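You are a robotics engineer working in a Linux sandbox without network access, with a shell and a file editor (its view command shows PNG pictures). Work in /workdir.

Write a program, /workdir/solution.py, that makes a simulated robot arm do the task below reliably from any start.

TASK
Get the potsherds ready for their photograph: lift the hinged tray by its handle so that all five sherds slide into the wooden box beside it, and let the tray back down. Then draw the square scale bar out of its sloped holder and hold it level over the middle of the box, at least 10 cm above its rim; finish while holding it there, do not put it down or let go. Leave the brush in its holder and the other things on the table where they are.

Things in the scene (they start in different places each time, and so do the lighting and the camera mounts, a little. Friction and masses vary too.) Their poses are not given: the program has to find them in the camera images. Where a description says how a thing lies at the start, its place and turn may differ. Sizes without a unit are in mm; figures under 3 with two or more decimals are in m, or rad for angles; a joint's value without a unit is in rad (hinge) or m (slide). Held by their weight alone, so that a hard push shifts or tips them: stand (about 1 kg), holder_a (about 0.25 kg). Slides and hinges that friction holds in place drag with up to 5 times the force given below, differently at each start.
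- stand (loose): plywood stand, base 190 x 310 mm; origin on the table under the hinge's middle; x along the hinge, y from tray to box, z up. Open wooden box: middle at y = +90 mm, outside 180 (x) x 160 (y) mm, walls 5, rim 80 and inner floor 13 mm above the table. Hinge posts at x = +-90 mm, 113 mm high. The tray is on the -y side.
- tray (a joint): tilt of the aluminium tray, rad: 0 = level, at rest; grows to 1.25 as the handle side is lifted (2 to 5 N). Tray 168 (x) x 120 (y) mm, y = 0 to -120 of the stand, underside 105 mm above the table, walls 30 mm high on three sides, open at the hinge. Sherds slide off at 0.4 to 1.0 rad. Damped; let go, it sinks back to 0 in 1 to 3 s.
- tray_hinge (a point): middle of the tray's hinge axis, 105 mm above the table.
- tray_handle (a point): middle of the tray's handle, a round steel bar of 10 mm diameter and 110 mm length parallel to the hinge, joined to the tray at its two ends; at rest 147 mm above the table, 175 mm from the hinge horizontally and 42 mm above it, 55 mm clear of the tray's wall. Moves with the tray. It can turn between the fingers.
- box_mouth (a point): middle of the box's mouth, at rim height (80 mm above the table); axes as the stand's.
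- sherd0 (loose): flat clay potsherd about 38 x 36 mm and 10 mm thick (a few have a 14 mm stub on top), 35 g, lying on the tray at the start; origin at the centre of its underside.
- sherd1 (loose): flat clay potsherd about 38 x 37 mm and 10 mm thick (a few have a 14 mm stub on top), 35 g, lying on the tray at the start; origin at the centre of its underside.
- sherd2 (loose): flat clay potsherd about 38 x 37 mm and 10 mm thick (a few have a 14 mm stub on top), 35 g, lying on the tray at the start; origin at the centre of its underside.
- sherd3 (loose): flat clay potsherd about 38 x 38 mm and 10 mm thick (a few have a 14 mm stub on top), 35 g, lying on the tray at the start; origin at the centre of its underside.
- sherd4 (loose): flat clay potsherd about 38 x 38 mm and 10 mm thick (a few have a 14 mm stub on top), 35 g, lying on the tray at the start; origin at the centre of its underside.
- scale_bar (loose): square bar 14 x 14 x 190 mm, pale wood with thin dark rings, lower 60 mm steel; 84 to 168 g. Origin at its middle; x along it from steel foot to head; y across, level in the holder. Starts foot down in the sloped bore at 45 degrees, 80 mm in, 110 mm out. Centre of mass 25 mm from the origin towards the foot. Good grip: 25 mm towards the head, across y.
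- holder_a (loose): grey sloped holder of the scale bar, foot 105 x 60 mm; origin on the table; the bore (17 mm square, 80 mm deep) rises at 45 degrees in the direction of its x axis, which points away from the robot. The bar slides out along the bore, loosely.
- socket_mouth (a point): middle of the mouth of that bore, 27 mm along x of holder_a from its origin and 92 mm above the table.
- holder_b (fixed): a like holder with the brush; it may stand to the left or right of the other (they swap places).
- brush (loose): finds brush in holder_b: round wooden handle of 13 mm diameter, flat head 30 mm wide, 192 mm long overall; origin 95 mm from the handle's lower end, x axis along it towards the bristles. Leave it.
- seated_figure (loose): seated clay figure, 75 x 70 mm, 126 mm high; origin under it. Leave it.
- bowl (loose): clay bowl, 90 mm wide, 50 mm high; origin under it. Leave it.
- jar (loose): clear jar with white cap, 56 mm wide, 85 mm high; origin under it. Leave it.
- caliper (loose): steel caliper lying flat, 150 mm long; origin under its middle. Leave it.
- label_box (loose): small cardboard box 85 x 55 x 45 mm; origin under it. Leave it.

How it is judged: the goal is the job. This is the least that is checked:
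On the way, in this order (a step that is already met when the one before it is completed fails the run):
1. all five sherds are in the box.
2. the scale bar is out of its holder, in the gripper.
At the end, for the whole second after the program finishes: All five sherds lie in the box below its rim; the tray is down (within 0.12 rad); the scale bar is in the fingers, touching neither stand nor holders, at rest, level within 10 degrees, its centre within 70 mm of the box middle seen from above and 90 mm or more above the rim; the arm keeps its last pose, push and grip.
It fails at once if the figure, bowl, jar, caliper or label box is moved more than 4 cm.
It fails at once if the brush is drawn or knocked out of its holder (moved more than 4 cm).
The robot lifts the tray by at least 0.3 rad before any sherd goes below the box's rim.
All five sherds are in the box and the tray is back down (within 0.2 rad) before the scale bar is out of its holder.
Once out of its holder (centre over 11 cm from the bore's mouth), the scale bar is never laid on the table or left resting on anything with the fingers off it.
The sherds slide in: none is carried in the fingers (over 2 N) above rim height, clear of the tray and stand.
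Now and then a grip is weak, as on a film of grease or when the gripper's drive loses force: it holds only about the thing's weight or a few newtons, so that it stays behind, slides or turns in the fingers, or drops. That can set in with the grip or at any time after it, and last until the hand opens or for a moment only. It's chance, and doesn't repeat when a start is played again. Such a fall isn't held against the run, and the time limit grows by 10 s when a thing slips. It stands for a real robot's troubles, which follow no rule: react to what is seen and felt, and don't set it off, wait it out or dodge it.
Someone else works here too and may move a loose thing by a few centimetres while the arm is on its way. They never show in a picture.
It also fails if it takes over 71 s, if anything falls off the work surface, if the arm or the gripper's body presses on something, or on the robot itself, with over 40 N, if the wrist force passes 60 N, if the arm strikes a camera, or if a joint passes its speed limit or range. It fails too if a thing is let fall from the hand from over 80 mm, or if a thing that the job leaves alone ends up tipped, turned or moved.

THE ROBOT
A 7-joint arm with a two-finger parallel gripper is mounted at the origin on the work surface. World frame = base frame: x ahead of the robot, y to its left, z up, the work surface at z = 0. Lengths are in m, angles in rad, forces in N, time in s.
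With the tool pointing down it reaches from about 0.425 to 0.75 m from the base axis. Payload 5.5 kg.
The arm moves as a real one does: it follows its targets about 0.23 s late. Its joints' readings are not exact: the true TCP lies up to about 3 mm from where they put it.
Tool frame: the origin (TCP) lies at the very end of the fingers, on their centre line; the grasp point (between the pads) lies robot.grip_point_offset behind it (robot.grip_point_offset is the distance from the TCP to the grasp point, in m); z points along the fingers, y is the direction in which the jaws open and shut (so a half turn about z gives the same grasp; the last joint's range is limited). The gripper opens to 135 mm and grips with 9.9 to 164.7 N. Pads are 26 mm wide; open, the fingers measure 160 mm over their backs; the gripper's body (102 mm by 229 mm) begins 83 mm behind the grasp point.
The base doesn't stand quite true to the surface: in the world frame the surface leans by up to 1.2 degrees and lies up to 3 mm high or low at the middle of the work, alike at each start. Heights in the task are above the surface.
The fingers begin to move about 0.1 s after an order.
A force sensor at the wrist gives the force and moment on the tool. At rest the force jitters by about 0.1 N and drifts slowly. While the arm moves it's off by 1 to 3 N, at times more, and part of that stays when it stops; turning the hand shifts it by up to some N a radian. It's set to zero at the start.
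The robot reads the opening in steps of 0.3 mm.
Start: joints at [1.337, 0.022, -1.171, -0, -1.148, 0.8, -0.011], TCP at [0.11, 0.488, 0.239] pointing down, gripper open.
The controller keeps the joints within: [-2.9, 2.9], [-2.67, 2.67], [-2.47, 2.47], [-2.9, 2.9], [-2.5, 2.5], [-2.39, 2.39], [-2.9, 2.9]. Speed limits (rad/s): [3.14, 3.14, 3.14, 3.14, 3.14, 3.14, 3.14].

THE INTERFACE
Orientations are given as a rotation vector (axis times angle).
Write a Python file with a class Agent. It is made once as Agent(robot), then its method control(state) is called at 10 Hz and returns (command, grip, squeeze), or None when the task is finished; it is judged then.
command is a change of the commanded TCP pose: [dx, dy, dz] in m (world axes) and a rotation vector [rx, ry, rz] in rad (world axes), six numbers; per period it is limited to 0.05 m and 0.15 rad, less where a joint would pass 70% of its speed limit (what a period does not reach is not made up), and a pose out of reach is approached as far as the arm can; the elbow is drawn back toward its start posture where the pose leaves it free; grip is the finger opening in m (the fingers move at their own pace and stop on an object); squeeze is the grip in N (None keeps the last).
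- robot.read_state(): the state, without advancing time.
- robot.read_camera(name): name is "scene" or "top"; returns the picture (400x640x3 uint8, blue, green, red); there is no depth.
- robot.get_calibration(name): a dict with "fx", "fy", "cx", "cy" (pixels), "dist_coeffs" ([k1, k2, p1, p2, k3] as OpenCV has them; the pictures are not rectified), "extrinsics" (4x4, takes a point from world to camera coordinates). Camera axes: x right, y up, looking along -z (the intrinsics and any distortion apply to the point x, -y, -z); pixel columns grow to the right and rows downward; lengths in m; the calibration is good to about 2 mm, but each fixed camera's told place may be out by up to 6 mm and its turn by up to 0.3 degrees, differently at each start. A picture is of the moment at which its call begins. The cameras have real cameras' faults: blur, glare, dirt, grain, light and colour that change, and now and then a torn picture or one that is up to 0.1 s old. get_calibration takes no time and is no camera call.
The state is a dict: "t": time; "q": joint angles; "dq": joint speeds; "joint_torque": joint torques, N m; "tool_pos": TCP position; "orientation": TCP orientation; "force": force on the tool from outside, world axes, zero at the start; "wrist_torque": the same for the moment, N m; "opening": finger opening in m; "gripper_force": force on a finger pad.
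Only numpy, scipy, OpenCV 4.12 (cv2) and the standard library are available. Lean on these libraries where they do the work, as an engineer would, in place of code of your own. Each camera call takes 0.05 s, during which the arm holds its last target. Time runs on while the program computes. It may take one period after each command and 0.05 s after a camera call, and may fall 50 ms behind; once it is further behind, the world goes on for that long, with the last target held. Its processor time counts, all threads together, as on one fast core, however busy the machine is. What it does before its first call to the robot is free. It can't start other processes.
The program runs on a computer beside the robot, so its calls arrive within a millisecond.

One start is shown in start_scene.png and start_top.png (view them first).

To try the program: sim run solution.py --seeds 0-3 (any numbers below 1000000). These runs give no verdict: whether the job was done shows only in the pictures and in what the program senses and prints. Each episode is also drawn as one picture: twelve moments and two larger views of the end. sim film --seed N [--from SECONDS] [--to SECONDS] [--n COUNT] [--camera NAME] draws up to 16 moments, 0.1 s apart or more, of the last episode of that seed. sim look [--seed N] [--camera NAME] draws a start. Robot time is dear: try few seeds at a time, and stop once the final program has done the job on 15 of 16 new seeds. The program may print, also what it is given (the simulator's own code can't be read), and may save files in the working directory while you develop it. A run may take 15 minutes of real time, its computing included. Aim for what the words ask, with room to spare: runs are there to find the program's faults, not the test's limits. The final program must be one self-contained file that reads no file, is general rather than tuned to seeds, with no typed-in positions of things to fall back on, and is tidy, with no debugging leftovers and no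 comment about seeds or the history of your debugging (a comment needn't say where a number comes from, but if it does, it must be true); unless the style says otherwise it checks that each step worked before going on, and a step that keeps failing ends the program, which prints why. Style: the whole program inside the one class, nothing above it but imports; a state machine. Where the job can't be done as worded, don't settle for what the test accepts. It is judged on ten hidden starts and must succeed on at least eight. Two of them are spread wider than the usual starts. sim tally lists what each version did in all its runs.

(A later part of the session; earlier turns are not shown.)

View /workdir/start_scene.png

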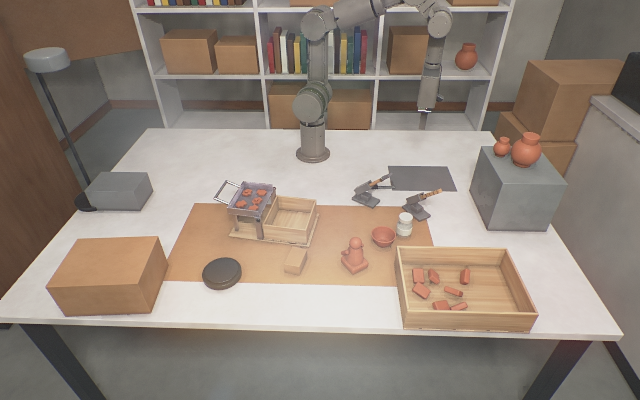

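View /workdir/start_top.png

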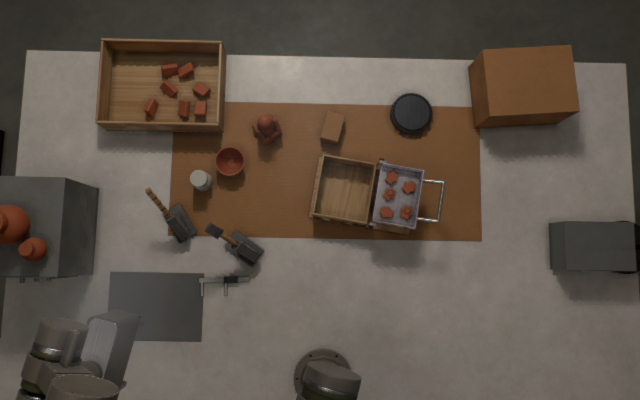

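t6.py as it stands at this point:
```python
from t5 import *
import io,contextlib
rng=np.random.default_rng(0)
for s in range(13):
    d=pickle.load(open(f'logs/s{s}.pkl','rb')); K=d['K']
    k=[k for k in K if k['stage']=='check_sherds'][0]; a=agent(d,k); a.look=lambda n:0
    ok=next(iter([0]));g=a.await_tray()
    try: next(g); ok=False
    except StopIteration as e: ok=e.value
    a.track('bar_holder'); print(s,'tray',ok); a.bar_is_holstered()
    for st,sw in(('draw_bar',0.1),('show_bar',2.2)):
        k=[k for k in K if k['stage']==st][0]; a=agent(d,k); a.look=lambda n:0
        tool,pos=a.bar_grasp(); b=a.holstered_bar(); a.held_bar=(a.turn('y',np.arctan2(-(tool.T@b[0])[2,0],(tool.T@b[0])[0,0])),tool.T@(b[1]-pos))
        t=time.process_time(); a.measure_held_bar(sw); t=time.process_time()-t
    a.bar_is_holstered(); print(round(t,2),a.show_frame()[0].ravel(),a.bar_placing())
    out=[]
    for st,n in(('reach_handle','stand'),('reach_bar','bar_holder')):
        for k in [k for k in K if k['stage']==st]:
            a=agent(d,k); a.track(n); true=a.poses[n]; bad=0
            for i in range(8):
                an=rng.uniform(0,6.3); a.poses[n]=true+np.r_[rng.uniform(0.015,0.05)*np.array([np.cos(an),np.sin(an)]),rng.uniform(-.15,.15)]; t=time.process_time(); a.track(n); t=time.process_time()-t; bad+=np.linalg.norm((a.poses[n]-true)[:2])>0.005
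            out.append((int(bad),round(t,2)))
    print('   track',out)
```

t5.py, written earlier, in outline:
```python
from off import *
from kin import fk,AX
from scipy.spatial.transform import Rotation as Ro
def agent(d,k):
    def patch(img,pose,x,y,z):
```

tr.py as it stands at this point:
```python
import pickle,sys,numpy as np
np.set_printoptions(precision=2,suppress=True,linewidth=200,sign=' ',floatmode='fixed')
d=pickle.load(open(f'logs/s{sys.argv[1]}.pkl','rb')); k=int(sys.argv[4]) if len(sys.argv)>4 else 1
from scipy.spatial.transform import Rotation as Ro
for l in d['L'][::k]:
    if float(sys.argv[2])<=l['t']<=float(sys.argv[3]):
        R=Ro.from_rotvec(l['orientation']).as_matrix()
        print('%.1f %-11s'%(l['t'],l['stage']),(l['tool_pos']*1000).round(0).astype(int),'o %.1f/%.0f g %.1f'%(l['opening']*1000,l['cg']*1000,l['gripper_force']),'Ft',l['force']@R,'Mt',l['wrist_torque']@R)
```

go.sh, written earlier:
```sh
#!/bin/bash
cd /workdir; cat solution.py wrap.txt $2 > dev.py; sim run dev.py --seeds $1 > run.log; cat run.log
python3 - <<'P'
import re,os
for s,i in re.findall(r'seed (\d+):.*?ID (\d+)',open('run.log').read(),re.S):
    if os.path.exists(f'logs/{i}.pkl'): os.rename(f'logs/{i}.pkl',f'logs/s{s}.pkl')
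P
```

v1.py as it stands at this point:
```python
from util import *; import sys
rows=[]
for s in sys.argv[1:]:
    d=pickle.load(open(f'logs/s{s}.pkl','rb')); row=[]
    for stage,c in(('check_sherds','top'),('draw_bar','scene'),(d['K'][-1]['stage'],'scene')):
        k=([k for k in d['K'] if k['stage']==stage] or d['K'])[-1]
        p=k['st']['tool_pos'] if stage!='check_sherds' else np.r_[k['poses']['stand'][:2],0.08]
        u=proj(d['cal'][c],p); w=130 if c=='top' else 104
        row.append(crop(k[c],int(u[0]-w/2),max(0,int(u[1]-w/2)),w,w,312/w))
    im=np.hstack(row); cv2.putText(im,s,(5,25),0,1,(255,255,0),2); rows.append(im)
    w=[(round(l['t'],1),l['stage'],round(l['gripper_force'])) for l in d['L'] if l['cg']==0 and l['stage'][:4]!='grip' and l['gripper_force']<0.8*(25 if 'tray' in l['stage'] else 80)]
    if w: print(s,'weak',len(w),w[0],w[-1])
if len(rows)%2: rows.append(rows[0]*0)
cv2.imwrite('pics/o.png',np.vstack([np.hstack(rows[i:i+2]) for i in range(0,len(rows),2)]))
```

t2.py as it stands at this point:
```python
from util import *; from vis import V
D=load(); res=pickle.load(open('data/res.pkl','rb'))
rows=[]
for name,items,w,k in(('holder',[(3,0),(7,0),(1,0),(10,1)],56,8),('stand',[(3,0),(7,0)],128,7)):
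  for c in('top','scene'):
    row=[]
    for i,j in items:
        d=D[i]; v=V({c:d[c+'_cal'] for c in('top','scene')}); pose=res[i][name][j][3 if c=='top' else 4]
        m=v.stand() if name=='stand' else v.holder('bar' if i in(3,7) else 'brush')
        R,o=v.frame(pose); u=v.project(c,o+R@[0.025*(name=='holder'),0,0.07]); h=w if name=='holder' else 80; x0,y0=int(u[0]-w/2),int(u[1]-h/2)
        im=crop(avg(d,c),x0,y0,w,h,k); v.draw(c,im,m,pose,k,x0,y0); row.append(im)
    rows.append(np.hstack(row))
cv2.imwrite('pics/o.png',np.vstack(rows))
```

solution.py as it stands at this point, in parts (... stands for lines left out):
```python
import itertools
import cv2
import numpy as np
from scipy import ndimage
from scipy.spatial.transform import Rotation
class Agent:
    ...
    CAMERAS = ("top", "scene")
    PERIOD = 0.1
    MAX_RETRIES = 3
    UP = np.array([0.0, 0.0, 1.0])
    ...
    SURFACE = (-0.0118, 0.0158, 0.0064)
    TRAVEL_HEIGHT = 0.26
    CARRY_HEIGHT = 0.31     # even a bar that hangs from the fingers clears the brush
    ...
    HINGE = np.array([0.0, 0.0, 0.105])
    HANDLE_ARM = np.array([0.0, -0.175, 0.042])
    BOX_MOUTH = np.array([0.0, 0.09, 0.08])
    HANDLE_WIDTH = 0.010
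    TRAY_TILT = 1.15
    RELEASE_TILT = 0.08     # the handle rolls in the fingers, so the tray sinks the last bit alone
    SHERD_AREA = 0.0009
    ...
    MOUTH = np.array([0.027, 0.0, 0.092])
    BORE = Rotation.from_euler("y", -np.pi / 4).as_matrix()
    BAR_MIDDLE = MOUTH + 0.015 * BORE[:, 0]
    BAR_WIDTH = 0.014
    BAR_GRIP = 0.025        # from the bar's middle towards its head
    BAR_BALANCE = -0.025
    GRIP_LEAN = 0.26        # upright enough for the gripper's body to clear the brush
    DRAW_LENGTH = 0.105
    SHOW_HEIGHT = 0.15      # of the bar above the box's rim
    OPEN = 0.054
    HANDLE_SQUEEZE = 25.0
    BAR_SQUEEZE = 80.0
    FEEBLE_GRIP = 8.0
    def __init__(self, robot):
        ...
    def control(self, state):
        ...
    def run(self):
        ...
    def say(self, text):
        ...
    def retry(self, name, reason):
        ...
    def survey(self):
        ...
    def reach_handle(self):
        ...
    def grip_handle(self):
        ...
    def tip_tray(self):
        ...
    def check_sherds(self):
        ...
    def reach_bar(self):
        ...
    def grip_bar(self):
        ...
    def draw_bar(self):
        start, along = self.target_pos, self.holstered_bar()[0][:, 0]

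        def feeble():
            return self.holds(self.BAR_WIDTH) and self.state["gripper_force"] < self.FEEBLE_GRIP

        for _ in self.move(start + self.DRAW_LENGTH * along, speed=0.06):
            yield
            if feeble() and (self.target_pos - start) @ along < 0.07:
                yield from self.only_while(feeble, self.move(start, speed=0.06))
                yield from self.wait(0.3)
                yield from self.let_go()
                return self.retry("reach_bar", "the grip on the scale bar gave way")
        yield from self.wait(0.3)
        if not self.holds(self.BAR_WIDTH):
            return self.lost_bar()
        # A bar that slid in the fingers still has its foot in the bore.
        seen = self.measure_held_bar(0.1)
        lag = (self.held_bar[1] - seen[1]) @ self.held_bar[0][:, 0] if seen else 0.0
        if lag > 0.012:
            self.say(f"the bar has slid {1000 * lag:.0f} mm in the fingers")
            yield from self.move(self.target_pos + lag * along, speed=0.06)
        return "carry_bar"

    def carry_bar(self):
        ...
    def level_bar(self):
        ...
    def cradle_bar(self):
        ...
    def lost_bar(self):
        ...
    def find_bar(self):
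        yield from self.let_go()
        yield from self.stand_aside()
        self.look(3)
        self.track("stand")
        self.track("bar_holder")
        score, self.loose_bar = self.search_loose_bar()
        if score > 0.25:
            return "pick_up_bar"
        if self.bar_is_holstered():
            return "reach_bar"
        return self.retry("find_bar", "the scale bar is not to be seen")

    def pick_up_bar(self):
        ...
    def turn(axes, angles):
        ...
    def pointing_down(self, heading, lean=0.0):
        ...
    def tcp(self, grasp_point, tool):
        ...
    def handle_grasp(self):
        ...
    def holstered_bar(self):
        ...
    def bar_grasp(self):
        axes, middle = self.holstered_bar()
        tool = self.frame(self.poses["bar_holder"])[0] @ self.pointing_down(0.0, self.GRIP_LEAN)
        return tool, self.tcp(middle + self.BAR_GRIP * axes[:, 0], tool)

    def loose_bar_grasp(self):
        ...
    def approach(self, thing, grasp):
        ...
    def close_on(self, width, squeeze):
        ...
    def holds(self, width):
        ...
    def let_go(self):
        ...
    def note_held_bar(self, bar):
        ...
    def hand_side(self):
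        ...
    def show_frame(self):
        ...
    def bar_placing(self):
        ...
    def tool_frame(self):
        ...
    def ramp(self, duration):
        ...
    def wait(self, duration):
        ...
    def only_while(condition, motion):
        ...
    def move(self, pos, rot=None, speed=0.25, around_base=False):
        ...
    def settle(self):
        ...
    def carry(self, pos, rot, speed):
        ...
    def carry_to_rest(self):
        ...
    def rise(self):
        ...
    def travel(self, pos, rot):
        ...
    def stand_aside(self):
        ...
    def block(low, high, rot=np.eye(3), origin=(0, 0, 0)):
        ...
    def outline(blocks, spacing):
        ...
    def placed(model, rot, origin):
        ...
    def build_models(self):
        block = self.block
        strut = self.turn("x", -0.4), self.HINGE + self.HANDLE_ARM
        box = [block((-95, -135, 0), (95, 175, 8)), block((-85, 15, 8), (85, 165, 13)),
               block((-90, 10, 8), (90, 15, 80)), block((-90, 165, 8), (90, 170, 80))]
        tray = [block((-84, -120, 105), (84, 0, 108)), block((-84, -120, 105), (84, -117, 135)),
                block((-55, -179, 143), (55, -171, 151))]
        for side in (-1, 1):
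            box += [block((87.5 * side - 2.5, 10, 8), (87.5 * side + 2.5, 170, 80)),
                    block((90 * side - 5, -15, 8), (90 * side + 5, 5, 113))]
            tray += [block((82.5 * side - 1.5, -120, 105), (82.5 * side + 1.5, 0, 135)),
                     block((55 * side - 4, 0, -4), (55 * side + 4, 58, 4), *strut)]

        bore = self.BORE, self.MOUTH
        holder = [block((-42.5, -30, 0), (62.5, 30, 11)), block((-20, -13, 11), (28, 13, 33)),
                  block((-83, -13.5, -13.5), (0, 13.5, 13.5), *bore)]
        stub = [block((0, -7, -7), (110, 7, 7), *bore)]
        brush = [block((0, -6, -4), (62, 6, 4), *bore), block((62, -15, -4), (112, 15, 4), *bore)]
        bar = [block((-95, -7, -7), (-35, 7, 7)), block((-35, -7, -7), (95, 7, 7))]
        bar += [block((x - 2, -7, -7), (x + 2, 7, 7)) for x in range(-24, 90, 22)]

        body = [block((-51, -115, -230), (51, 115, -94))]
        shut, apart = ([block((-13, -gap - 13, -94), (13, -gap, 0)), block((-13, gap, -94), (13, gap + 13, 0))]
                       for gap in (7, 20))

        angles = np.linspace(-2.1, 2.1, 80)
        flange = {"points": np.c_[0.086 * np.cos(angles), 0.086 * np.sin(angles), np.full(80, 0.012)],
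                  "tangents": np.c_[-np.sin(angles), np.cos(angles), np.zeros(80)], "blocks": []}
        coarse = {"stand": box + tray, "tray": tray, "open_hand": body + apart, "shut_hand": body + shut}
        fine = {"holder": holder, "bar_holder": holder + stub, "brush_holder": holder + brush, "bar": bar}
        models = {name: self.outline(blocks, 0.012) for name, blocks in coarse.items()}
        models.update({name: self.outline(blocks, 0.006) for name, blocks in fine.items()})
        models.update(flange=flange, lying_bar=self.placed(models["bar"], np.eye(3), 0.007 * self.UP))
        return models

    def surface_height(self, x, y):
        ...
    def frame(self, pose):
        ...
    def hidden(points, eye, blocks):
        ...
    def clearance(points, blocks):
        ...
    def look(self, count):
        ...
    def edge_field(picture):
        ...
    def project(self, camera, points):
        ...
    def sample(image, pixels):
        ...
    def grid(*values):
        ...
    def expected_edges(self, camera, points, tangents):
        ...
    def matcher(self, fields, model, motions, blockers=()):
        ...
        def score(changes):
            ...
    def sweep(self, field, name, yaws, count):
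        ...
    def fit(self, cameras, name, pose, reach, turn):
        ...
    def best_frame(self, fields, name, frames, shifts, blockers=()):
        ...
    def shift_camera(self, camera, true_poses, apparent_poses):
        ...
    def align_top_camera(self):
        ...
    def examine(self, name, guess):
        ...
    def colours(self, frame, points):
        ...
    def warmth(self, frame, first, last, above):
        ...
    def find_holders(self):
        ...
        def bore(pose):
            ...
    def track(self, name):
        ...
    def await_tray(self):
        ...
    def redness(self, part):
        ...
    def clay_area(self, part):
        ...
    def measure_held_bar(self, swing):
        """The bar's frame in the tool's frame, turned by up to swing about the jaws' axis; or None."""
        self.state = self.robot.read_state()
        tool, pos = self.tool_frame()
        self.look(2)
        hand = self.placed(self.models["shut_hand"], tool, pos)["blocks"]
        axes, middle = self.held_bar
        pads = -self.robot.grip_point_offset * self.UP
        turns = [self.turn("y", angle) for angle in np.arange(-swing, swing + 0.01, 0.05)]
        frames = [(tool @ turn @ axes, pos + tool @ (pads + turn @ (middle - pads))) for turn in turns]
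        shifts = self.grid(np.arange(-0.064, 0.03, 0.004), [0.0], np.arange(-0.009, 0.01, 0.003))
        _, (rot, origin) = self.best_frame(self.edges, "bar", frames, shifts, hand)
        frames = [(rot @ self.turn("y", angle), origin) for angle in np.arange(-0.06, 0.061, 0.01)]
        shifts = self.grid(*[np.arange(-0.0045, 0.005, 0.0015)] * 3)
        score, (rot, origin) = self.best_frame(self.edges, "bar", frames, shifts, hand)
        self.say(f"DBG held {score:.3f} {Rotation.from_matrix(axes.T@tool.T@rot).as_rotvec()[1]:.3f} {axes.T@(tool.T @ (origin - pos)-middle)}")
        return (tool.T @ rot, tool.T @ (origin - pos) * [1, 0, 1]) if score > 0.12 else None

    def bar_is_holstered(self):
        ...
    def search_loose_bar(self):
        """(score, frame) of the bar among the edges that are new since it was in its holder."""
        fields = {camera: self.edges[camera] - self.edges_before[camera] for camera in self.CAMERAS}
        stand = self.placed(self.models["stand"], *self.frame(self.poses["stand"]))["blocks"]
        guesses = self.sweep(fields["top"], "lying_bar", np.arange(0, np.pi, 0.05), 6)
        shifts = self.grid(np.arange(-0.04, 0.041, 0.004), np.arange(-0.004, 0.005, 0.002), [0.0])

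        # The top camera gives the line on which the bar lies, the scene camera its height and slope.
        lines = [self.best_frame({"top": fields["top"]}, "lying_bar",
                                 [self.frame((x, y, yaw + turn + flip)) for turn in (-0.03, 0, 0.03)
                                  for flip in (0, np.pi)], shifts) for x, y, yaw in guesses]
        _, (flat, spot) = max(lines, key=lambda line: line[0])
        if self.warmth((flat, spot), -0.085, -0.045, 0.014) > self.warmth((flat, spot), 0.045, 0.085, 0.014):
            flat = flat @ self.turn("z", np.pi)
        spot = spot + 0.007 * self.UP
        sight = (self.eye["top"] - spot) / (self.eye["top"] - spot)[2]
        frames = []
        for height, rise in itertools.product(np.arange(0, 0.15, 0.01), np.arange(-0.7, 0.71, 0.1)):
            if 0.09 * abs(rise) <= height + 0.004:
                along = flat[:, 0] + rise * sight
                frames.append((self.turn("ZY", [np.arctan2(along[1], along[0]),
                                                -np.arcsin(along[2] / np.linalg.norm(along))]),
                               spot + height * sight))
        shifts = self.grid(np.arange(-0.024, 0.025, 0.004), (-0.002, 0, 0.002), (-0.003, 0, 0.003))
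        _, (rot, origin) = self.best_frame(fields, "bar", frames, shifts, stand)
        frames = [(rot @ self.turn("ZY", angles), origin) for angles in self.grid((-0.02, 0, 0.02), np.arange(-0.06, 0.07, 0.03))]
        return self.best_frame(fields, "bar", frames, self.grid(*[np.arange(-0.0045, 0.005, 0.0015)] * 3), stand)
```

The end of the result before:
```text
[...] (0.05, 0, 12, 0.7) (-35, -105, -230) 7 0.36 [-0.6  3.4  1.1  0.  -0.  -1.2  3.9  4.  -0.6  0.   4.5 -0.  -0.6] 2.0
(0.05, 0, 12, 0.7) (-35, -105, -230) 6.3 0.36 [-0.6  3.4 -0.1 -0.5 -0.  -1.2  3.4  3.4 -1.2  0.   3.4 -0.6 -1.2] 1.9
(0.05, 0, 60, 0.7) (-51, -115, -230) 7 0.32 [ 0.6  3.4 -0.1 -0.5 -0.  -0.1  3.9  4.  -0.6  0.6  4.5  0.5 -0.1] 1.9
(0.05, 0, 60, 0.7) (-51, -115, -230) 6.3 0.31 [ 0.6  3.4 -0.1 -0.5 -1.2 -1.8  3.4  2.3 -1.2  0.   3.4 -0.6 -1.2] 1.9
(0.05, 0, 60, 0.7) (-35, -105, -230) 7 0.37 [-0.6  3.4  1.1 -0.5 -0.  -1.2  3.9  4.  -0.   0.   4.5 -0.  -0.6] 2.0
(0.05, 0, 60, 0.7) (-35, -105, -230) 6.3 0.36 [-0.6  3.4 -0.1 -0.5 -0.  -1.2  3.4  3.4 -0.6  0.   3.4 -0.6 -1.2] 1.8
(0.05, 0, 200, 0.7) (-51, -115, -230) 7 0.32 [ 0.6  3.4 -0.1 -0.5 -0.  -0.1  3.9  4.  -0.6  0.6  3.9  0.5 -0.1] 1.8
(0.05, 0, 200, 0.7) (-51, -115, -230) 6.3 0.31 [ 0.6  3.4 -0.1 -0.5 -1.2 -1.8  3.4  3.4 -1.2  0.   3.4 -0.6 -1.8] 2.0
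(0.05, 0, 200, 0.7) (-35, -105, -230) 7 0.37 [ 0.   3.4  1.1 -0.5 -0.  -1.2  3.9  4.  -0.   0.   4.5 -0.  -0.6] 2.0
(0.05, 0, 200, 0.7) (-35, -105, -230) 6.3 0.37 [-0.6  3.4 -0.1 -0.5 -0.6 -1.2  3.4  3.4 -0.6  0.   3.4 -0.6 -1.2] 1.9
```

```bash
cd /workdir; python3 - <<'E'
s=open('solution.py').read()
def rep(a,b,n=1):
    global s
    assert s.count(a)>=1,a
    s=s.replace(a,b)
rep('''        bar = [block((-95, -7, -7), (-35, 7, 7)), block((-35, -7, -7), (95, 7, 7))]
        bar += [block((x - 2, -7, -7), (x + 2, 7, 7)) for x in range(-24, 90, 22)]

        body = [block((-51, -115, -230), (51, 115, -94))]
        shut, apart = ([block((-13, -gap - 13, -94), (13, -gap, 0)), block((-13, gap, -94), (13, gap + 13, 0))]
                       for gap in (7, 20))
''','''        bar = [block((-95, -7, -7), (-35, 7, 7)), block((-35, -7, -7), (95, 7, 7))]
        rings = [block((x - 2, -7, -7), (x + 2, 7, 7)) for x in range(-24, 90, 22)]

        # The open hand bounds the gripper, for clearance; the shut one lies within it, for hiding.
        open_hand, shut_hand = [block((-51, -115, -230), (51, 115, -94))], [block((-38, -105, -230), (38, 105, -98))]
        for hand, gap in ((open_hand, 20), (shut_hand, 7)):
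            hand += [block((-13, -gap - 13, -94), (13, -gap, 0)), block((-13, gap, -94), (13, gap + 13, 0))]
''')
rep('''"open_hand": body + apart, "shut_hand": body + shut}''','''"open_hand": open_hand, "shut_hand": shut_hand}''')
rep('''"brush_holder": holder + brush, "bar": bar}''','''"brush_holder": holder + brush,
                "bar": bar, "ringed_bar": bar + rings}''')
rep('self.placed(models["bar"], np.eye(3)','self.placed(models["ringed_bar"], np.eye(3)')
rep('''        angles = np.linspace(-2.1, 2.1, 80)
        flange = {"points": np.c_[0.086 * np.cos(angles), 0.086 * np.sin(angles), np.full(80, 0.012)],''','''        # The front of the robot's base flange; the 3 mm in x make the camera agree with the arm.
        angles = np.linspace(-2.1, 2.1, 80)
        flange = {"points": np.c_[0.003 + 0.086 * np.cos(angles), 0.086 * np.sin(angles), np.full(80, 0.012)],''')
rep('''np.arange(-0.009, 0.01, 0.003))
        _, (rot, origin) = self.best_frame(self.edges, "bar", frames, shifts, hand)''','''np.arange(-0.012, 0.013, 0.002))
        _, (rot, origin) = self.best_frame(fields, "bar", frames, shifts, hand)''')
rep('''        shifts = self.grid(*[np.arange(-0.0045, 0.005, 0.0015)] * 3)
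        score, (rot, origin) = self.best_frame(self.edges, "bar", frames, shifts, hand)''','''        shifts = self.grid(np.arange(-0.004, 0.005, 0.002), [0.0], np.arange(-0.004, 0.0045, 0.001))
        score, (rot, origin) = self.best_frame(fields, "bar", frames, shifts, hand)''')
rep('''        hand = self.placed(self.models["shut_hand"]''','''        fields = {"scene": self.edges["scene"]}
        hand = self.placed(self.models["shut_hand"]''')
rep("if score > 0.12 else None","if score > 0.08 else None")
rep("self.tcp(middle + self.BAR_GRIP * axes[:, 0], tool)","self.tcp(middle + self.BAR_GRIP * axes[:, 0], tool) + 0.001 * tool[:, 2]")
rep('self.best_frame(fields, "bar", frames, shifts, stand)','self.best_frame(fields, "ringed_bar", frames, shifts, stand)')
rep('self.best_frame(fields, "bar", frames, self.grid(','self.best_frame(fields, "ringed_bar", frames, self.grid(')
rep(" + 0.001 * tool[:, 2]","")
open('solution.py','w').write(s)
E
python3 t6.py | grep DBG | paste - - - - | sed 's/ s  DBG//g'
```

```text
 20.5 holstered 0.296	 32.8 held 0.220 0.000 [0.004 0.    0.001]	 37.7 held 0.126 0.010 [ 0.002 -0.     0.001]	 37.7 holstered 0.000
 21.1 holstered 0.234	 31.6 held 0.177 -0.070 [ 0.008  0.    -0.001]	 35.3 held 0.148 -0.090 [ 0.002  0.    -0.001]	 35.3 holstered 0.034
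 20.9 holstered 0.220	 33.0 held 0.229 0.000 [ 0.004 -0.     0.001]	 37.2 held 0.151 0.030 [ 0.006 -0.    -0.001]	 37.2 holstered 0.013
 19.6 holstered 0.228	 29.2 held 0.177 0.000 [0.002 0.    0.001]	 32.5 held 0.126 0.010 [-0.    -0.    -0.001]	 32.5 holstered 0.074
 20.0 holstered 0.253	 30.7 held 0.149 0.090 [ 0.031 -0.    -0.007]	 34.7 held 0.142 0.010 [-0.004  0.     0.001]	 34.7 holstered 0.051
 20.4 holstered 0.166	 29.9 held 0.192 0.000 [ 0.004  0.    -0.002]	 33.4 held 0.146 0.010 [ 0.002 -0.    -0.001]	 33.4 holstered 0.101
 20.0 holstered 0.285	 29.5 held 0.185 -0.070 [ 0.004 -0.    -0.003]	 32.8 held 0.142 -0.070 [-0.002 -0.    -0.001]	 32.8 holstered -0.014
 20.0 holstered 0.169	 29.3 held 0.094 0.100 [-0.015  0.    -0.005]	 33.1 held 0.127 -0.030 [ 0.    -0.    -0.001]	 33.1 holstered 0.075
 20.1 holstered 0.209	 30.9 held 0.107 0.000 [ 0.03   0.    -0.001]	 35.1 held 0.147 -0.010 [-0.     0.     0.002]	 35.1 holstered 0.028
 21.3 holstered 0.199	 32.3 held 0.223 0.000 [ 0.006 -0.    -0.   ]	 37.1 held 0.175 -0.000 [ 0.004 -0.    -0.003]	 37.1 holstered -0.015
 20.0 holstered 0.267	 29.6 held 0.158 -0.060 [ 0.022  0.    -0.004]	 33.0 held 0.143 -0.080 [ 0.004  0.    -0.004]	 33.0 holstered 0.012
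 19.5 holstered 0.189	 29.1 held 0.138 0.060 [-0.052 -0.    -0.   ]	 32.7 held 0.147 0.010 [ 0.004 -0.    -0.   ]	 32.7 holstered 0.071
 19.7 holstered 0.268	 29.7 held 0.178 0.000 [ 0.    -0.    -0.004]	 33.8 held 0.146 0.010 [ 0.002 -0.    -0.005]	 33.8 holstered 0.079
```

```bash
cd /workdir; sed -i 's/the bar has slid {1000 \* lag:.0f} mm in the fingers/the bar seems to have slid {1000 * lag:.0f} mm in the fingers/' solution.py
python3 - <<'E'
s=open('solution.py').read()
s=s.replace('''        if score > 0.25:
            return "pick_up_bar"''','''        self.say(f"DBG loose {score:.3f} {self.loose_bar[1]} {self.loose_bar[0][:,0]}"); self.bar_is_holstered()
        if score > 0.2:
            return "pick_up_bar"''')
open('solution.py','w').write(s)
E
cat > mkinj.py <<'E'
import sys,pickle
T={}
for a in sys.argv[1:]:
    s,spec=a.split('='); d=pickle.load(open(f'logs/s{s}.pkl','rb')); T['%08d'%(abs(d['cal']['top']['extrinsics'][0,3])*1e8)]=eval(spec)
open('inj.txt','w').write('''
T=%r
_W=Agent
class Agent(_W):
    t0=None; done=False
    def control(s,st):
        sp=T.get(s.id)
        if sp and len(sp)>4 and s.opening==0: st=dict(st,gripper_force=80.)
        return super().control(st)
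    def inject(s,c):
        if s.id not in T: return c
        stage,delay,dur,op=T[s.id][:4]
        if s.t0 is None and s.stage==stage: s.t0=s.state['t']
        if s.t0 is None or s.done: return c
        t=s.state['t']-s.t0-delay
        if t<-0.01: return c
        if op=='move':
            s.poses[dur]=s.poses[dur]+[0.025,-0.025,0.08]; s.done=True; print('INJ move'); return c
        if t>dur-0.01 or c[1]>0.03: s.done=True; print('INJ end',s.state['t'],s.state['opening'],s.state['gripper_force']); return c
        return c[0],op,c[2]
'''%T)
E
python3 mkinj.py "0=('tip_tray',1.5,0.5,0.013)" "1=('draw_bar',0,9,0.0146)" "2=('draw_bar',0,1.6,0.0146,1)" "3=('carry_bar',1.2,0.1,0.0145)" "5=('carry_bar',2.2,0.4,0.022)" "6=('level_bar',1.5,0.4,0.022)" "7=('carry_bar',0.1,0.4,0.022)" "8=('reach_bar',1,'bar_holder','move')"
F='s  (survey|grip_handle|tip_tray|grip_bar)$|printed|ID|drawn'; ./go.sh 0,1,2,3,5,6,7,8 inj.txt | grep -v -E "$F"
```

```text
seed 0: ran (39.69 s, 1.59 s of it while the program computed)
  peaks (forces smoothed over 0.04 s; joint_speed as a share of its limit): {'wrist_N': 16.2, 'joint_speed': 0.28}
      0.1 s  reach_handle
    INJ end 11.7333 0.01288 1.7679913714528084
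     18.3 s  check_sherds
     19.9 s  clay seen, in sherds: tray 0.0, lip 0.0, box 4.1
     19.9 s  reach_bar
     28.7 s  draw_bar
     30.8 s  DBG held 0.228 0.000 [0. 0. 0.]
     30.8 s  carry_bar
     34.8 s  level_bar
     35.2 s  DBG held 0.160 0.010 [-0.004  0.    -0.   ]
     35.2 s  bar: slope -0.5 deg, 2 mm off the box's middle, 242 mm above the rim
     37.2 s  DBG held 0.127 -0.010 [-0.    -0.     0.001]
     37.2 s  bar: slope 0.6 deg, 2 mm off the box's middle, 152 mm above the rim
     38.0 s  DBG held 0.128 0.010 [ 0.002 -0.    -0.001]
     38.0 s  bar: slope 0.0 deg, 4 mm off the box's middle, 150 mm above the rim
     38.0 s  done
seed 1: ran (43.18 s, 1.68 s of it while the program computed)
  peaks (forces smoothed over 0.04 s; joint_speed as a share of its limit): {'wrist_N': 12.04, 'joint_speed': 0.36}
      0.1 s  reach_handle
     17.6 s  check_sherds
     19.4 s  clay seen, in sherds: tray 0.0, lip 0.0, box 4.2
     19.4 s  reach_bar
     26.8 s  draw_bar
    INJ end 27.5417 0.014490000000000001 0.0
     28.6 s  the grip on the scale bar gave way
     28.6 s  reach_bar
     33.2 s  draw_bar
     35.3 s  DBG held 0.198 0.000 [ 0.006  0.    -0.001]
     35.3 s  carry_bar
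     38.1 s  level_bar
     38.5 s  DBG held 0.134 -0.010 [-0.    -0.    -0.001]
     38.5 s  bar: slope 0.6 deg, 2 mm off the box's middle, 241 mm above the rim
     40.6 s  DBG held 0.153 0.020 [ 0.002  0.    -0.   ]
     40.6 s  bar: slope -1.2 deg, 1 mm off the box's middle, 151 mm above the rim
     41.5 s  DBG held 0.154 -0.020 [-0.    -0.     0.001]
     41.5 s  bar: slope 0.0 deg, 1 mm off the box's middle, 151 mm above the rim
     41.5 s  done
seed 2: ran (54.48 s, 2.08 s of it while the program computed)
  peaks (forces smoothed over 0.04 s; joint_speed as a share of its limit): {'wrist_N': 17.41, 'joint_speed': 0.31}
      0.1 s  reach_handle
     17.8 s  check_sherds
     19.5 s  clay seen, in sherds: tray 0.0, lip 0.0, box 3.9
     19.5 s  reach_bar
     28.1 s  draw_bar
    INJ end 29.6667 0.014490000000000001 80.0
     30.2 s  the scale bar slipped out of the fingers
     30.2 s  find_bar
     35.2 s  DBG loose 0.079 [ 0.259 -0.545  0.122] [ 0.008 -0.877 -0.48 ]
     35.2 s  DBG holstered 0.217
     35.2 s  DBG holstered 0.217
     35.2 s  reach_bar
     44.2 s  draw_bar
     46.3 s  DBG held 0.219 0.000 [-0.002 -0.    -0.   ]
     46.3 s  carry_bar
     49.7 s  level_bar
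     50.1 s  DBG held 0.140 0.010 [-0.004  0.    -0.003]
     50.1 s  bar: slope -0.4 deg, 2 mm off the box's middle, 241 mm above the rim
     52.0 s  DBG held 0.162 0.010 [0.004 0.    0.001]
     52.0 s  bar: slope -0.5 deg, 5 mm off the box's middle, 152 mm above the rim
     52.7 s  DBG held 0.159 -0.010 [ 0.  0. -0.]
     52.7 s  bar: slope 0.1 deg, 4 mm off the box's middle, 151 mm above the rim
     52.7 s  done
seed 3: ran (51.37 s, 2.17 s of it while the program computed)
  peaks (forces smoothed over 0.04 s; joint_speed as a share of its limit): {'wrist_N': 10.0, 'joint_speed': 0.31}
      0.1 s  reach_handle
     17.5 s  check_sherds
     19.2 s  clay seen, in sherds: tray 0.0, lip 0.0, box 4.5
     19.2 s  reach_bar
     26.8 s  draw_bar
     28.9 s  DBG held 0.175 -0.010 [ 0.  0. -0.]
     28.9 s  carry_bar
    INJ end 30.2333 0.013524000000000001 79.9542224407196
     30.4 s  the scale bar slipped out of the fingers
     30.4 s  find_bar
     34.1 s  DBG loose 0.301 [0.579 0.26  0.009] [-0.588  0.809 -0.004]
     34.1 s  DBG holstered 0.048
     34.1 s  pick_up_bar
     45.2 s  carry_bar
     46.7 s  level_bar
     47.1 s  DBG held 0.148 -0.000 [ 0.002 -0.     0.003]
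     47.1 s  bar: slope -0.0 deg, 4 mm off the box's middle, 238 mm above the rim
     49.0 s  DBG held 0.133 0.010 [ 0.    -0.     0.001]
     49.0 s  bar: slope 0.6 deg, 3 mm off the box's middle, 149 mm above the rim
     49.7 s  DBG held 0.133 -0.000 [-0.     0.    -0.001]
     49.7 s  bar: slope 0.6 deg, 3 mm off the box's middle, 150 mm above the rim
     49.7 s  done
seed 5: ran (53.83 s, 1.93 s of it while the program computed)
  peaks (forces smoothed over 0.04 s; joint_speed as a share of its limit): {'wrist_N': 18.33, 'joint_speed': 0.35}
      0.1 s  reach_handle
     18.1 s  check_sherds
     19.9 s  clay seen, in sherds: tray 0.0, lip 0.0, box 4.8
     19.9 s  reach_bar
     27.3 s  draw_bar
     29.4 s  DBG held 0.201 0.000 [ 0.    -0.    -0.002]
     29.4 s  carry_bar
     31.8 s  the scale bar slipped out of the fingers
     31.8 s  find_bar
    INJ end 31.7833 0.020608 0.0
     36.3 s  DBG loose 0.358 [ 0.602 -0.077  0.057] [0.138 0.897 0.421]
     36.3 s  DBG holstered -0.006
     36.3 s  pick_up_bar
     48.0 s  carry_bar
     49.0 s  level_bar
     49.5 s  DBG held 0.192 -0.010 [0.    0.    0.001]
     49.5 s  bar: slope 0.7 deg, 0 mm off the box's middle, 244 mm above the rim
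     51.5 s  DBG held 0.190 -0.000 [ 0. -0.  0.]
     51.5 s  bar: slope -0.0 deg, 0 mm off the box's middle, 151 mm above the rim
     52.2 s  DBG held 0.189 0.010 [ 0. -0.  0.]
     52.2 s  bar: slope -0.6 deg, 1 mm off the box's middle, 150 mm above the rim
     52.2 s  done
seed 6: ran (52.74 s, 2.54 s of it while the program computed)
  peaks (forces smoothed over 0.04 s; joint_speed as a share of its limit): {'wrist_N': 16.0, 'joint_speed': 0.34}
      0.1 s  reach_handle
     17.8 s  check_sherds
     19.3 s  clay seen, in sherds: tray 0.0, lip 0.1, box 5.0
     19.3 s  reach_bar
     26.5 s  draw_bar
     28.6 s  DBG held 0.189 -0.010 [ 0.     0.    -0.001]
     28.6 s  carry_bar
     31.2 s  level_bar
     31.6 s  DBG held 0.167 -0.010 [-0.002 -0.    -0.001]
     31.6 s  bar: slope 0.6 deg, 6 mm off the box's middle, 241 mm above the rim
     32.9 s  the scale bar slipped out of the fingers
     32.9 s  find_bar
    INJ end 32.9167 0.020608 0.0
     37.3 s  DBG loose 0.365 [0.637 0.069 0.086] [-0.129  0.992  0.004]
     37.3 s  DBG holstered -0.017
     37.3 s  pick_up_bar
     47.0 s  carry_bar
     47.5 s  level_bar
     48.1 s  DBG held 0.193 -0.000 [ 0.     0.    -0.001]
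     48.1 s  bar: slope 0.0 deg, 2 mm off the box's middle, 244 mm above the rim
     50.1 s  DBG held 0.191 0.010 [ 0.002 -0.     0.001]
     50.1 s  bar: slope 0.6 deg, 1 mm off the box's middle, 150 mm above the rim
     51.0 s  DBG held 0.191 -0.000 [ 0. -0.  0.]
     51.0 s  bar: slope 0.6 deg, 2 mm off the box's middle, 149 mm above the rim
     51.0 s  done
seed 7: ran (69.68 s, 2.88 s of it while the program computed)
  peaks (forces smoothed over 0.04 s; joint_speed as a share of its limit): {'wrist_N': 10.01, 'joint_speed': 0.58}
      0.1 s  reach_handle
     17.7 s  check_sherds
     19.2 s  clay seen, in sherds: tray 0.0, lip 0.0, box 5.3
     19.2 s  reach_bar
     26.2 s  draw_bar
     28.3 s  DBG held 0.116 0.130 [-0.017 -0.    -0.006]
     28.3 s  the bar seems to have slid 17 mm in the fingers
     28.8 s  carry_bar
     29.1 s  the scale bar slipped out of the fingers
     29.1 s  find_bar
    INJ end 29.1333 0.020608 0.0
     32.2 s  DBG loose 0.406 [0.62  0.233 0.06 ] [0.835 0.278 0.475]
     32.2 s  DBG holstered 0.168
     32.2 s  pick_up_bar
     42.4 s  no firm grip on the dropped scale bar
     42.4 s  find_bar
     45.5 s  DBG loose 0.371 [0.613 0.243 0.048] [0.771 0.549 0.324]
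     45.5 s  DBG holstered 0.086
     45.5 s  pick_up_bar
     60.2 s  carry_bar
     62.0 s  level_bar
     65.0 s  DBG held 0.165 0.050 [-0.004 -0.    -0.001]
     65.0 s  bar: slope -2.9 deg, 4 mm off the box's middle, 238 mm above the rim
     67.1 s  DBG held 0.158 -0.020 [ 0. -0. -0.]
     67.1 s  bar: slope 1.2 deg, 1 mm off the box's middle, 151 mm above the rim
     68.0 s  DBG held 0.150 0.020 [-0.  0.  0.]
     68.0 s  bar: slope 0.0 deg, 0 mm off the box's middle, 150 mm above the rim
     68.0 s  done
seed 8: ran (56.93 s, 2.33 s of it while the program computed)
  peaks (forces smoothed over 0.04 s; joint_speed as a share of its limit): {'wrist_N': 20.37, 'joint_speed': 0.4}
      0.1 s  reach_handle
     17.8 s  check_sherds
     19.7 s  clay seen, in sherds: tray 0.0, lip 0.4, box 4.7
     19.7 s  not all sherds are in the box
     19.7 s  reach_handle
     35.2 s  check_sherds
     37.1 s  clay seen, in sherds: tray 0.0, lip 0.2, box 4.7
     37.1 s  reach_bar
    INJ move
     42.1 s  the bar's holder has been moved
     42.1 s  reach_bar
     46.7 s  draw_bar
     48.8 s  DBG held 0.144 0.000 [-0.008  0.     0.   ]
     48.8 s  carry_bar
     52.1 s  level_bar
     52.5 s  DBG held 0.157 -0.000 [-0.006 -0.     0.001]
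     52.5 s  bar: slope 0.3 deg, 3 mm off the box's middle, 244 mm above the rim
     54.4 s  DBG held 0.156 -0.000 [ 0.002  0.    -0.   ]
     54.4 s  bar: slope 0.2 deg, 4 mm off the box's middle, 152 mm above the rim
     55.2 s  DBG held 0.158 -0.010 [-0.     0.     0.001]
     55.2 s  bar: slope 0.7 deg, 3 mm off the box's middle, 153 mm above the rim
     55.2 s  done
8 run
```

```bash
cd /workdir; cat > v2.py <<'E'
from t5 import *
ims=[]
for spec in sys.argv[1:]:
    s,stage,i=spec.split(':'); d=pickle.load(open(f'logs/s{s}.pkl','rb')); k=[k for k in d['K'] if k['stage']==stage][int(i)]
    im=np.hstack([crop(k['top'],130,90,300,170,1.6),crop(k['scene'],210,110,280,170,1.6)]); cv2.putText(im,spec,(5,20),0,.7,(255,255,0),2); ims.append(im)
if len(ims)%2: ims.append(ims[0]*0)
cv2.imwrite('pics/o.png',np.vstack([np.hstack(ims[i:i+2]) for i in range(0,len(ims),2)]))
E
python3 v2.py 3:find_bar:0 5:find_bar:0 6:find_bar:0 7:find_bar:0 7:find_bar:1 7:level_bar:-1 8:check_sherds:0 3:level_bar:-1 5:level_bar:-1 6:level_bar:-1; python3 tr.py 7 32 65 6 | cut -c1-90; sim tally | tail -2
```

View /workdir/pics/o.png

```text
32.2 pick_up_bar [ 339 -369  260] o 54.1/40 g 0.0 Ft [-0.26 -1.23  0.10] Mt [ 0.01  0.04 -
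33.8 pick_up_bar [ 375 -351  260] o 39.9/40 g 0.0 Ft [ 0.53 -1.57  0.22] Mt [ 0.10  0.03 -
34.4 pick_up_bar [ 534 -228  260] o 39.9/40 g 0.0 Ft [-2.19 -2.07 -0.18] Mt [ 0.08 -0.02 -
35.0 pick_up_bar [ 665   27  260] o 39.9/40 g 0.0 Ft [ 0.34 -0.39 -1.00] Mt [-0.04 -0.05 -
35.5 pick_up_bar [ 683  228  260] o 39.9/40 g 0.0 Ft [ 0.30  1.10  0.18] Mt [-0.13 -0.01 -
36.1 pick_up_bar [ 683  252  261] o 39.9/40 g 0.0 Ft [ 0.43 -0.84 -0.06] Mt [-0.00  0.03 -
36.8 pick_up_bar [ 682  253  209] o 39.9/40 g 0.0 Ft [ 1.09 -1.19 -0.50] Mt [-0.01  0.00 -
37.4 pick_up_bar [ 682  252  117] o 39.9/40 g 0.0 Ft [-0.27 -0.45  0.35] Mt [ 0.01  0.02 -
38.0 pick_up_bar [ 681  252  114] o 39.9/40 g 0.0 Ft [ 0.26 -0.57  0.19] Mt [-0.00  0.01 -
38.5 pick_up_bar [ 684  253  110] o 39.9/40 g 0.0 Ft [-0.17 -0.84 -0.05] Mt [-0.00  0.01 -
39.1 pick_up_bar [ 682  253   93] o 39.9/40 g 0.0 Ft [-0.07 -0.33 -0.35] Mt [-0.00  0.02 -
39.8 pick_up_bar [ 682  252   84] o 39.9/28 g 0.0 Ft [ 0.51 -0.77 -0.13] Mt [-0.01  0.02 -
40.4 pick_up_bar [ 681  252   83] o 12.9/0 g 7.1 Ft [-0.15 -0.88 -0.60] Mt [-0.01 -0.12 -0
41.0 pick_up_bar [ 681  252   83] o 12.9/40 g 0.4 Ft [ 1.14 -0.83 -0.37] Mt [ 0.02  0.21 -
41.5 pick_up_bar [ 685  254   97] o 39.9/40 g 0.0 Ft [ 0.91 -0.96  0.90] Mt [-0.01  0.04 -
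42.1 pick_up_bar [ 682  252  211] o 39.9/40 g 0.0 Ft [-0.22 -1.41 -0.29] Mt [-0.01  0.01 -
42.8 find_bar    [ 682  252  259] o 54.1/54 g 0.0 Ft [ 0.08 -0.65  0.12] Mt [-0.01  0.02 -
43.4 find_bar    [ 685  195  259] o 54.1/54 g 0.0 Ft [-0.25  0.00 -0.13] Mt [-0.10 -0.03 -
44.0 find_bar    [644 -46 260] o 54.1/54 g 0.0 Ft [-0.84 -0.94  0.38] Mt [-0.00 -0.05 -0.0
44.5 find_bar    [ 488 -275  260] o 54.1/54 g 0.0 Ft [-1.45 -1.06 -0.14] Mt [ 0.08 -0.00 -
45.1 find_bar    [ 355 -361  260] o 54.1/54 g 0.0 Ft [-0.38 -1.94  0.18] Mt [ 0.11  0.06 -
46.8 pick_up_bar [ 339 -368  260] o 43.5/40 g 0.0 Ft [-0.32 -1.18  0.24] Mt [ 0.01  0.03 -
47.4 pick_up_bar [ 421 -327  260] o 39.9/40 g 0.0 Ft [-1.50 -2.07 -0.87] Mt [ 0.10 -0.03 -
48.0 pick_up_bar [ 592 -160  261] o 39.9/40 g 0.0 Ft [-1.12 -3.09  0.03] Mt [ 0.05 -0.26 -
48.6 pick_up_bar [ 683   97  259] o 39.9/40 g 0.0 Ft [-0.29 -2.64  1.23] Mt [ 0.02 -0.52 -
49.2 pick_up_bar [ 646  247  242] o 39.9/40 g 0.0 Ft [-0.23  0.46  0.88] Mt [-0.12 -0.47 -
49.8 pick_up_bar [ 638  257  238] o 39.9/40 g 0.0 Ft [ 0.96 -0.33  0.71] Mt [-0.02 -0.35 -
50.4 pick_up_bar [ 636  274  237] o 39.9/40 g 0.0 Ft [ 0.11 -0.43  0.16] Mt [-0.02 -0.45 -
51.0 pick_up_bar [ 630  271  234] o 39.9/40 g 0.0 Ft [ 0.60 -0.47  1.43] Mt [-0.05 -0.40 -
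51.6 pick_up_bar [ 632  271  231] o 39.9/40 g 0.0 Ft [ 0.19 -0.46  0.29] Mt [-0.01 -0.52 -
52.2 pick_up_bar [ 612  256  146] o 39.9/40 g 0.0 Ft [-0.20  0.62  1.28] Mt [-0.03 -0.49 -
52.8 pick_up_bar [ 588  239   56] o 39.9/40 g 0.0 Ft [ 0.05 -0.43  1.54] Mt [-0.03 -0.48 -
53.4 pick_up_bar [ 587  238   52] o 39.9/40 g 0.0 Ft [-0.16 -0.72 -0.14] Mt [-0.01 -0.48 -
54.0 pick_up_bar [ 587  238   50] o 39.9/40 g 0.0 Ft [ 0.44 -0.33  0.26] Mt [-0.02 -0.41 -
54.6 pick_up_bar [ 632  259   69] o 39.9/40 g 0.0 Ft [-0.30 -0.50 -0.06] Mt [ 0.01 -0.55 -
55.2 pick_up_bar [ 638  260   73] o 39.9/40 g 0.0 Ft [ 0.01 -0.59  0.51] Mt [-0.01 -0.52 -
55.8 pick_up_bar [ 636  260   70] o 39.9/40 g 0.0 Ft [-0.09 -0.66  0.12] Mt [-0.01 -0.54 -
56.4 pick_up_bar [ 632  257   58] o 39.9/40 g 0.0 Ft [-0.15 -0.55  0.06] Mt [-0.01 -0.52 -
57.0 pick_up_bar [ 630  256   48] o 39.9/40 g 1.5 Ft [ 1.62 -0.09 -2.95] Mt [-0.08 -0.03  
57.6 pick_up_bar [ 629  255   45] o 24.8/16 g 0.4 Ft [ 0.05 -0.22 -0.53] Mt [-0.03 -0.55 -
58.2 pick_up_bar [ 630  254   46] o 14.5/0 g 79.9 Ft [-0.38 -0.81  1.10] Mt [ 0.09 -0.75 -
58.8 pick_up_bar [ 633  256   58] o 14.5/0 g 79.9 Ft [-0.42 -0.03  2.15] Mt [-0.03 -0.68 -
59.4 pick_up_bar [ 656  272  138] o 14.5/0 g 79.9 Ft [-0.44 -0.64  0.93] Mt [ 0.01 -0.77 -
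60.0 pick_up_bar [ 644  272  211] o 14.5/0 g 79.9 Ft [-0.21  0.10  1.39] Mt [-0.02 -0.62 -
60.6 carry_bar   [ 630  269  265] o 14.5/0 g 79.9 Ft [-0.33 -0.39  2.15] Mt [-0.07 -0.47 -
61.2 carry_bar   [ 607  210  280] o 14.5/0 g 79.8 Ft [-1.38  0.56  1.40] Mt [-0.11 -0.80 -
61.8 carry_bar   [ 568   74  281] o 14.5/0 g 79.8 Ft [-0.44  0.96  2.23] Mt [-0.08 -1.08 -
62.4 level_bar   [ 554   27  277] o 14.5/0 g 79.9 Ft [-1.27  0.13  1.50] Mt [-0.01 -1.26 -
63.0 level_bar   [ 555   27  277] o 14.5/0 g 79.9 Ft [-0.98  0.22  1.20] Mt [-0.01 -1.25 -
63.6 level_bar   [ 576   35  287] o 14.5/0 g 79.9 Ft [-1.53  1.37  2.06] Mt [-0.15 -1.24 -
64.2 level_bar   [ 615   53  309] o 14.5/0 g 79.9 Ft [-1.35 -0.24  1.84] Mt [-0.01 -1.33 -
64.8 level_bar   [ 614   53  310] o 14.5/0 g 79.9 Ft [-1.48 -0.06  1.52] Mt [ 0.02 -1.34 -
version 6, dev.py: 8 runs, on seeds 0-3,5-8; peak wrist force 20 N, highest fall 193 mm, largest shift of a thing to be left alone 18 mm
The program as it stands hasn't run.
```

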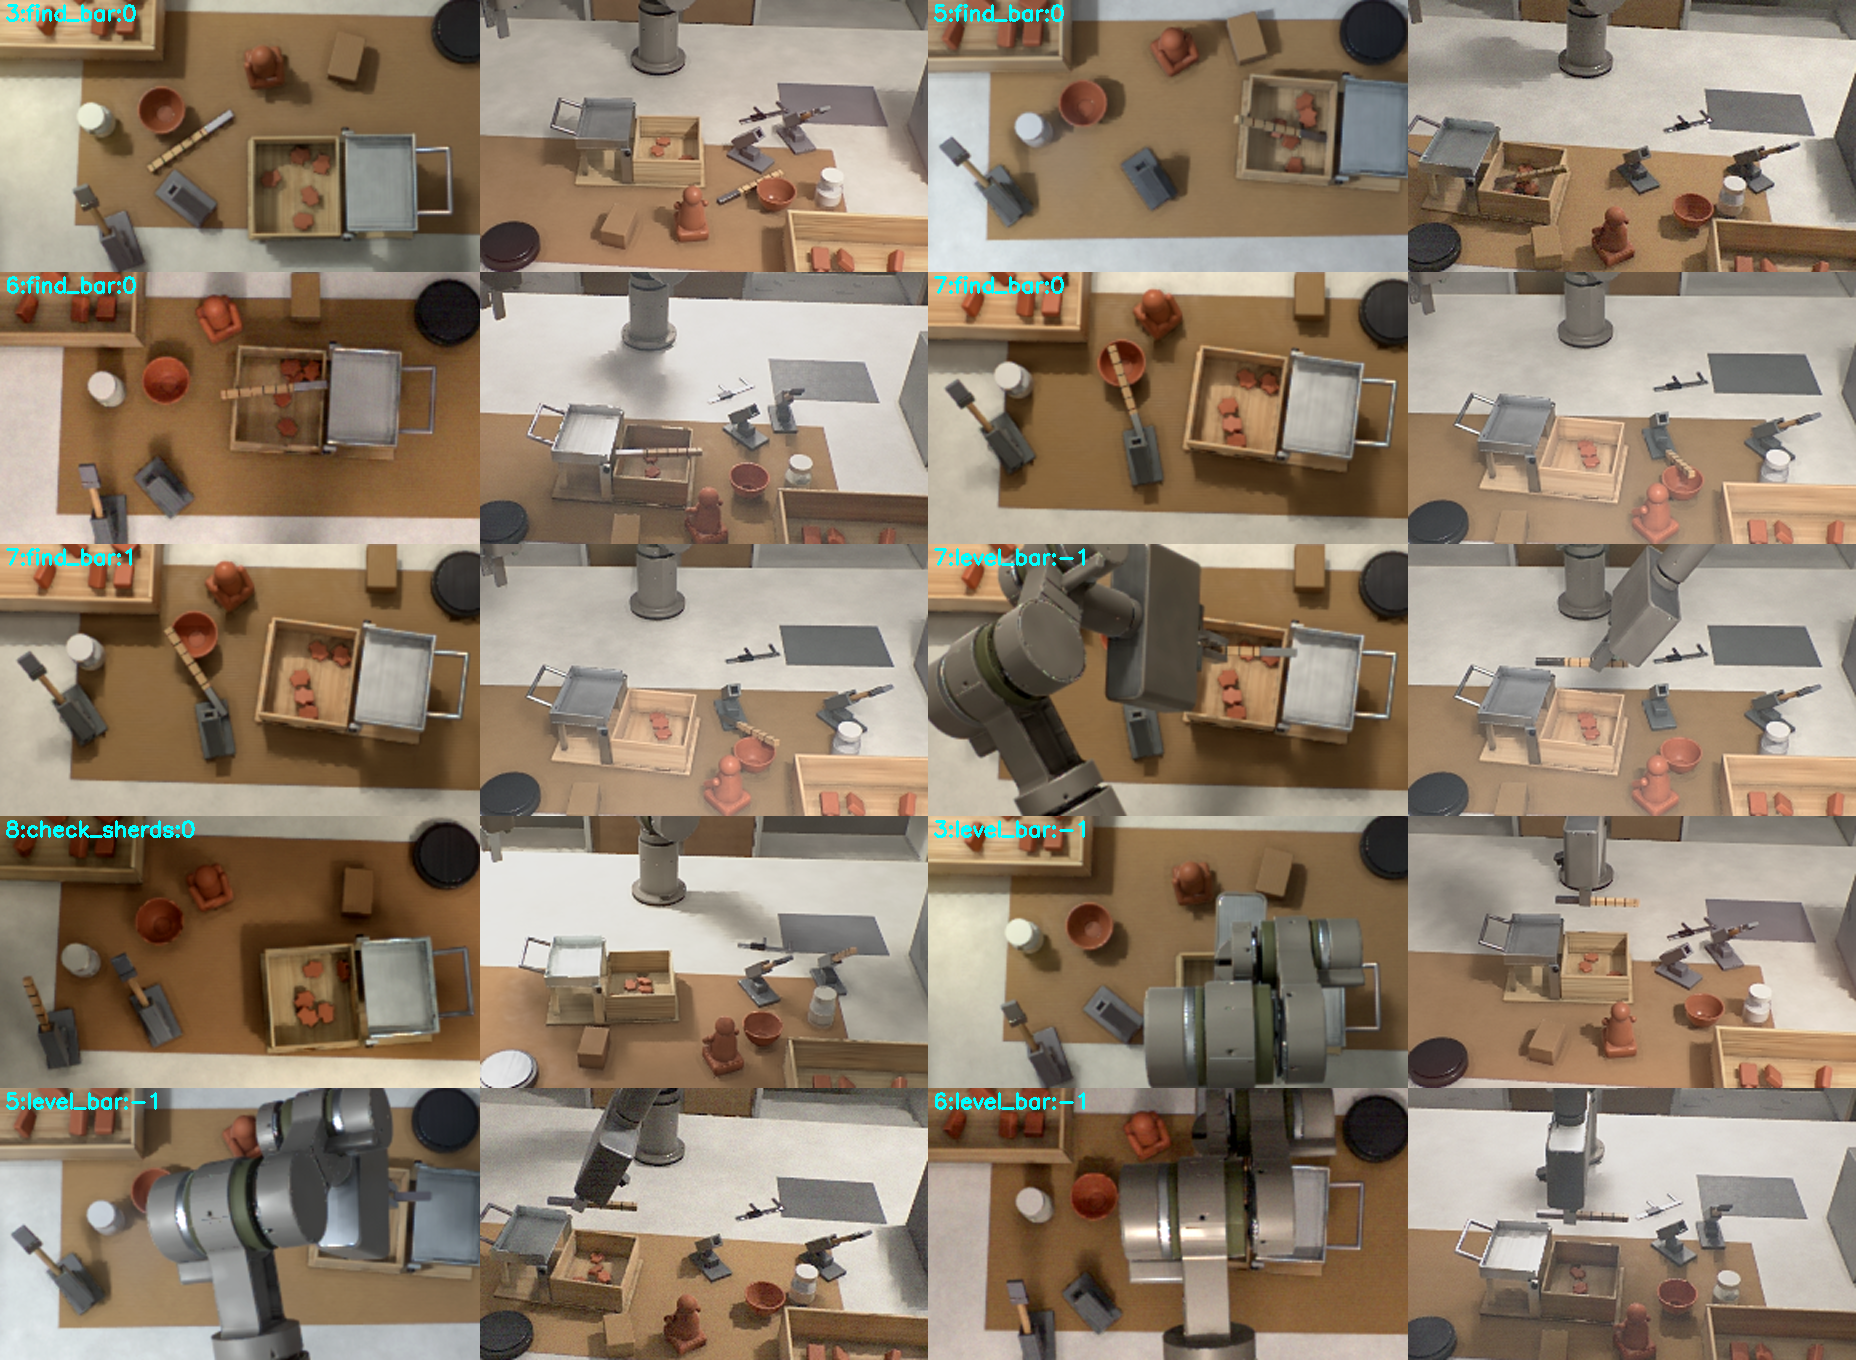

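```bash
cd /workdir; cat > t9.py <<'E'
from t5 import *
np.set_printoptions(precision=2)
for s in range(13):
    d=pickle.load(open(f'logs/s{s}.pkl','rb')); K=d['K']
    k=[k for k in K if k['stage']=='check_sherds'][0]; a=agent(d,k); a.track('stand')
    b=agent(d,K[0]); b.poses=K[1]['poses']; b.projection=K[1]['proj']; m,c=np.percentile(b.redness('tray'),[30,90]); lv=m+.6*(c-m)
    xs,ys=np.arange(-.082,.082,.002),np.arange(0,0.024,.002)
    col=a.colours(a.frame(a.poses['stand']),a.grid(xs,ys,[0.08]).reshape(len(ys),-1,3)); r=col@[.5,-1.5,1]
    print(s,round(lv,2),(r>lv).sum(1),np.exp(col[...,2]).mean(1).astype(int))
E
python3 t9.py
```

```text
0 0.17 [10 10  0  0  0  0  0  0  0  0  0  0] [ 53  43  41  44  56  85 119 134 134 129 121 112]
1 0.19 [0 0 0 0 0 0 0 0 0 0 0 0] [ 45  39  39  48  73 109 129 129 120 113 113 115]
2 0.21 [15  8  6  1  0  0  0  0  0  0  0  0] [ 40  31  32  41  62  93 114 126 128 122 110 101]
3 0.16 [0 0 0 0 0 0 0 0 0 0 0 0] [ 71  52  47  51  66  99 127 137 135 128 124 124]
4 0.23 [0 3 0 0 0 0 0 0 0 0 0 0] [ 91  75  69  69  72  82  98 101  92  81  76  76]
5 0.19 [17 38  9  6  0  0  0  0  0  0  0  0] [ 43  36  35  37  47  73 107 127 134 135 134 130]
6 0.3 [ 0  2 20 32 26 10  2  0  0  0  6 16] [80 56 36 29 29 36 54 72 76 65 56 56]
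7 0.22 [ 0  1 31 19  0  1  0  0  0  0  3  9] [119  79  57  52  58  78 113 140 143 133 124 122]
8 0.2 [ 2 27 27 22 11  0  0  0  0  0  0  6] [46 39 37 36 38 43 50 52 48 43 38 35]
9 0.21 [16  4  2  5  4  0  0  0  0  0  0  0] [ 71  69  69  74  96 141 187 211 222 223 222 219]
10 0.27 [22 43  0  0  0  0  0  0  0  0  0  0] [ 58  45  43  47  63  99 137 152 153 148 140 131]
11 0.13 [0 0 0 0 0 0 0 0 0 0 0 0] [175 165 163 163 166 174 180 177 171 166 167 168]
12 0.22 [0 0 1 0 0 0 0 0 0 0 0 0] [110  81  72  72  77  88  96  98 102 101 103 104]
```

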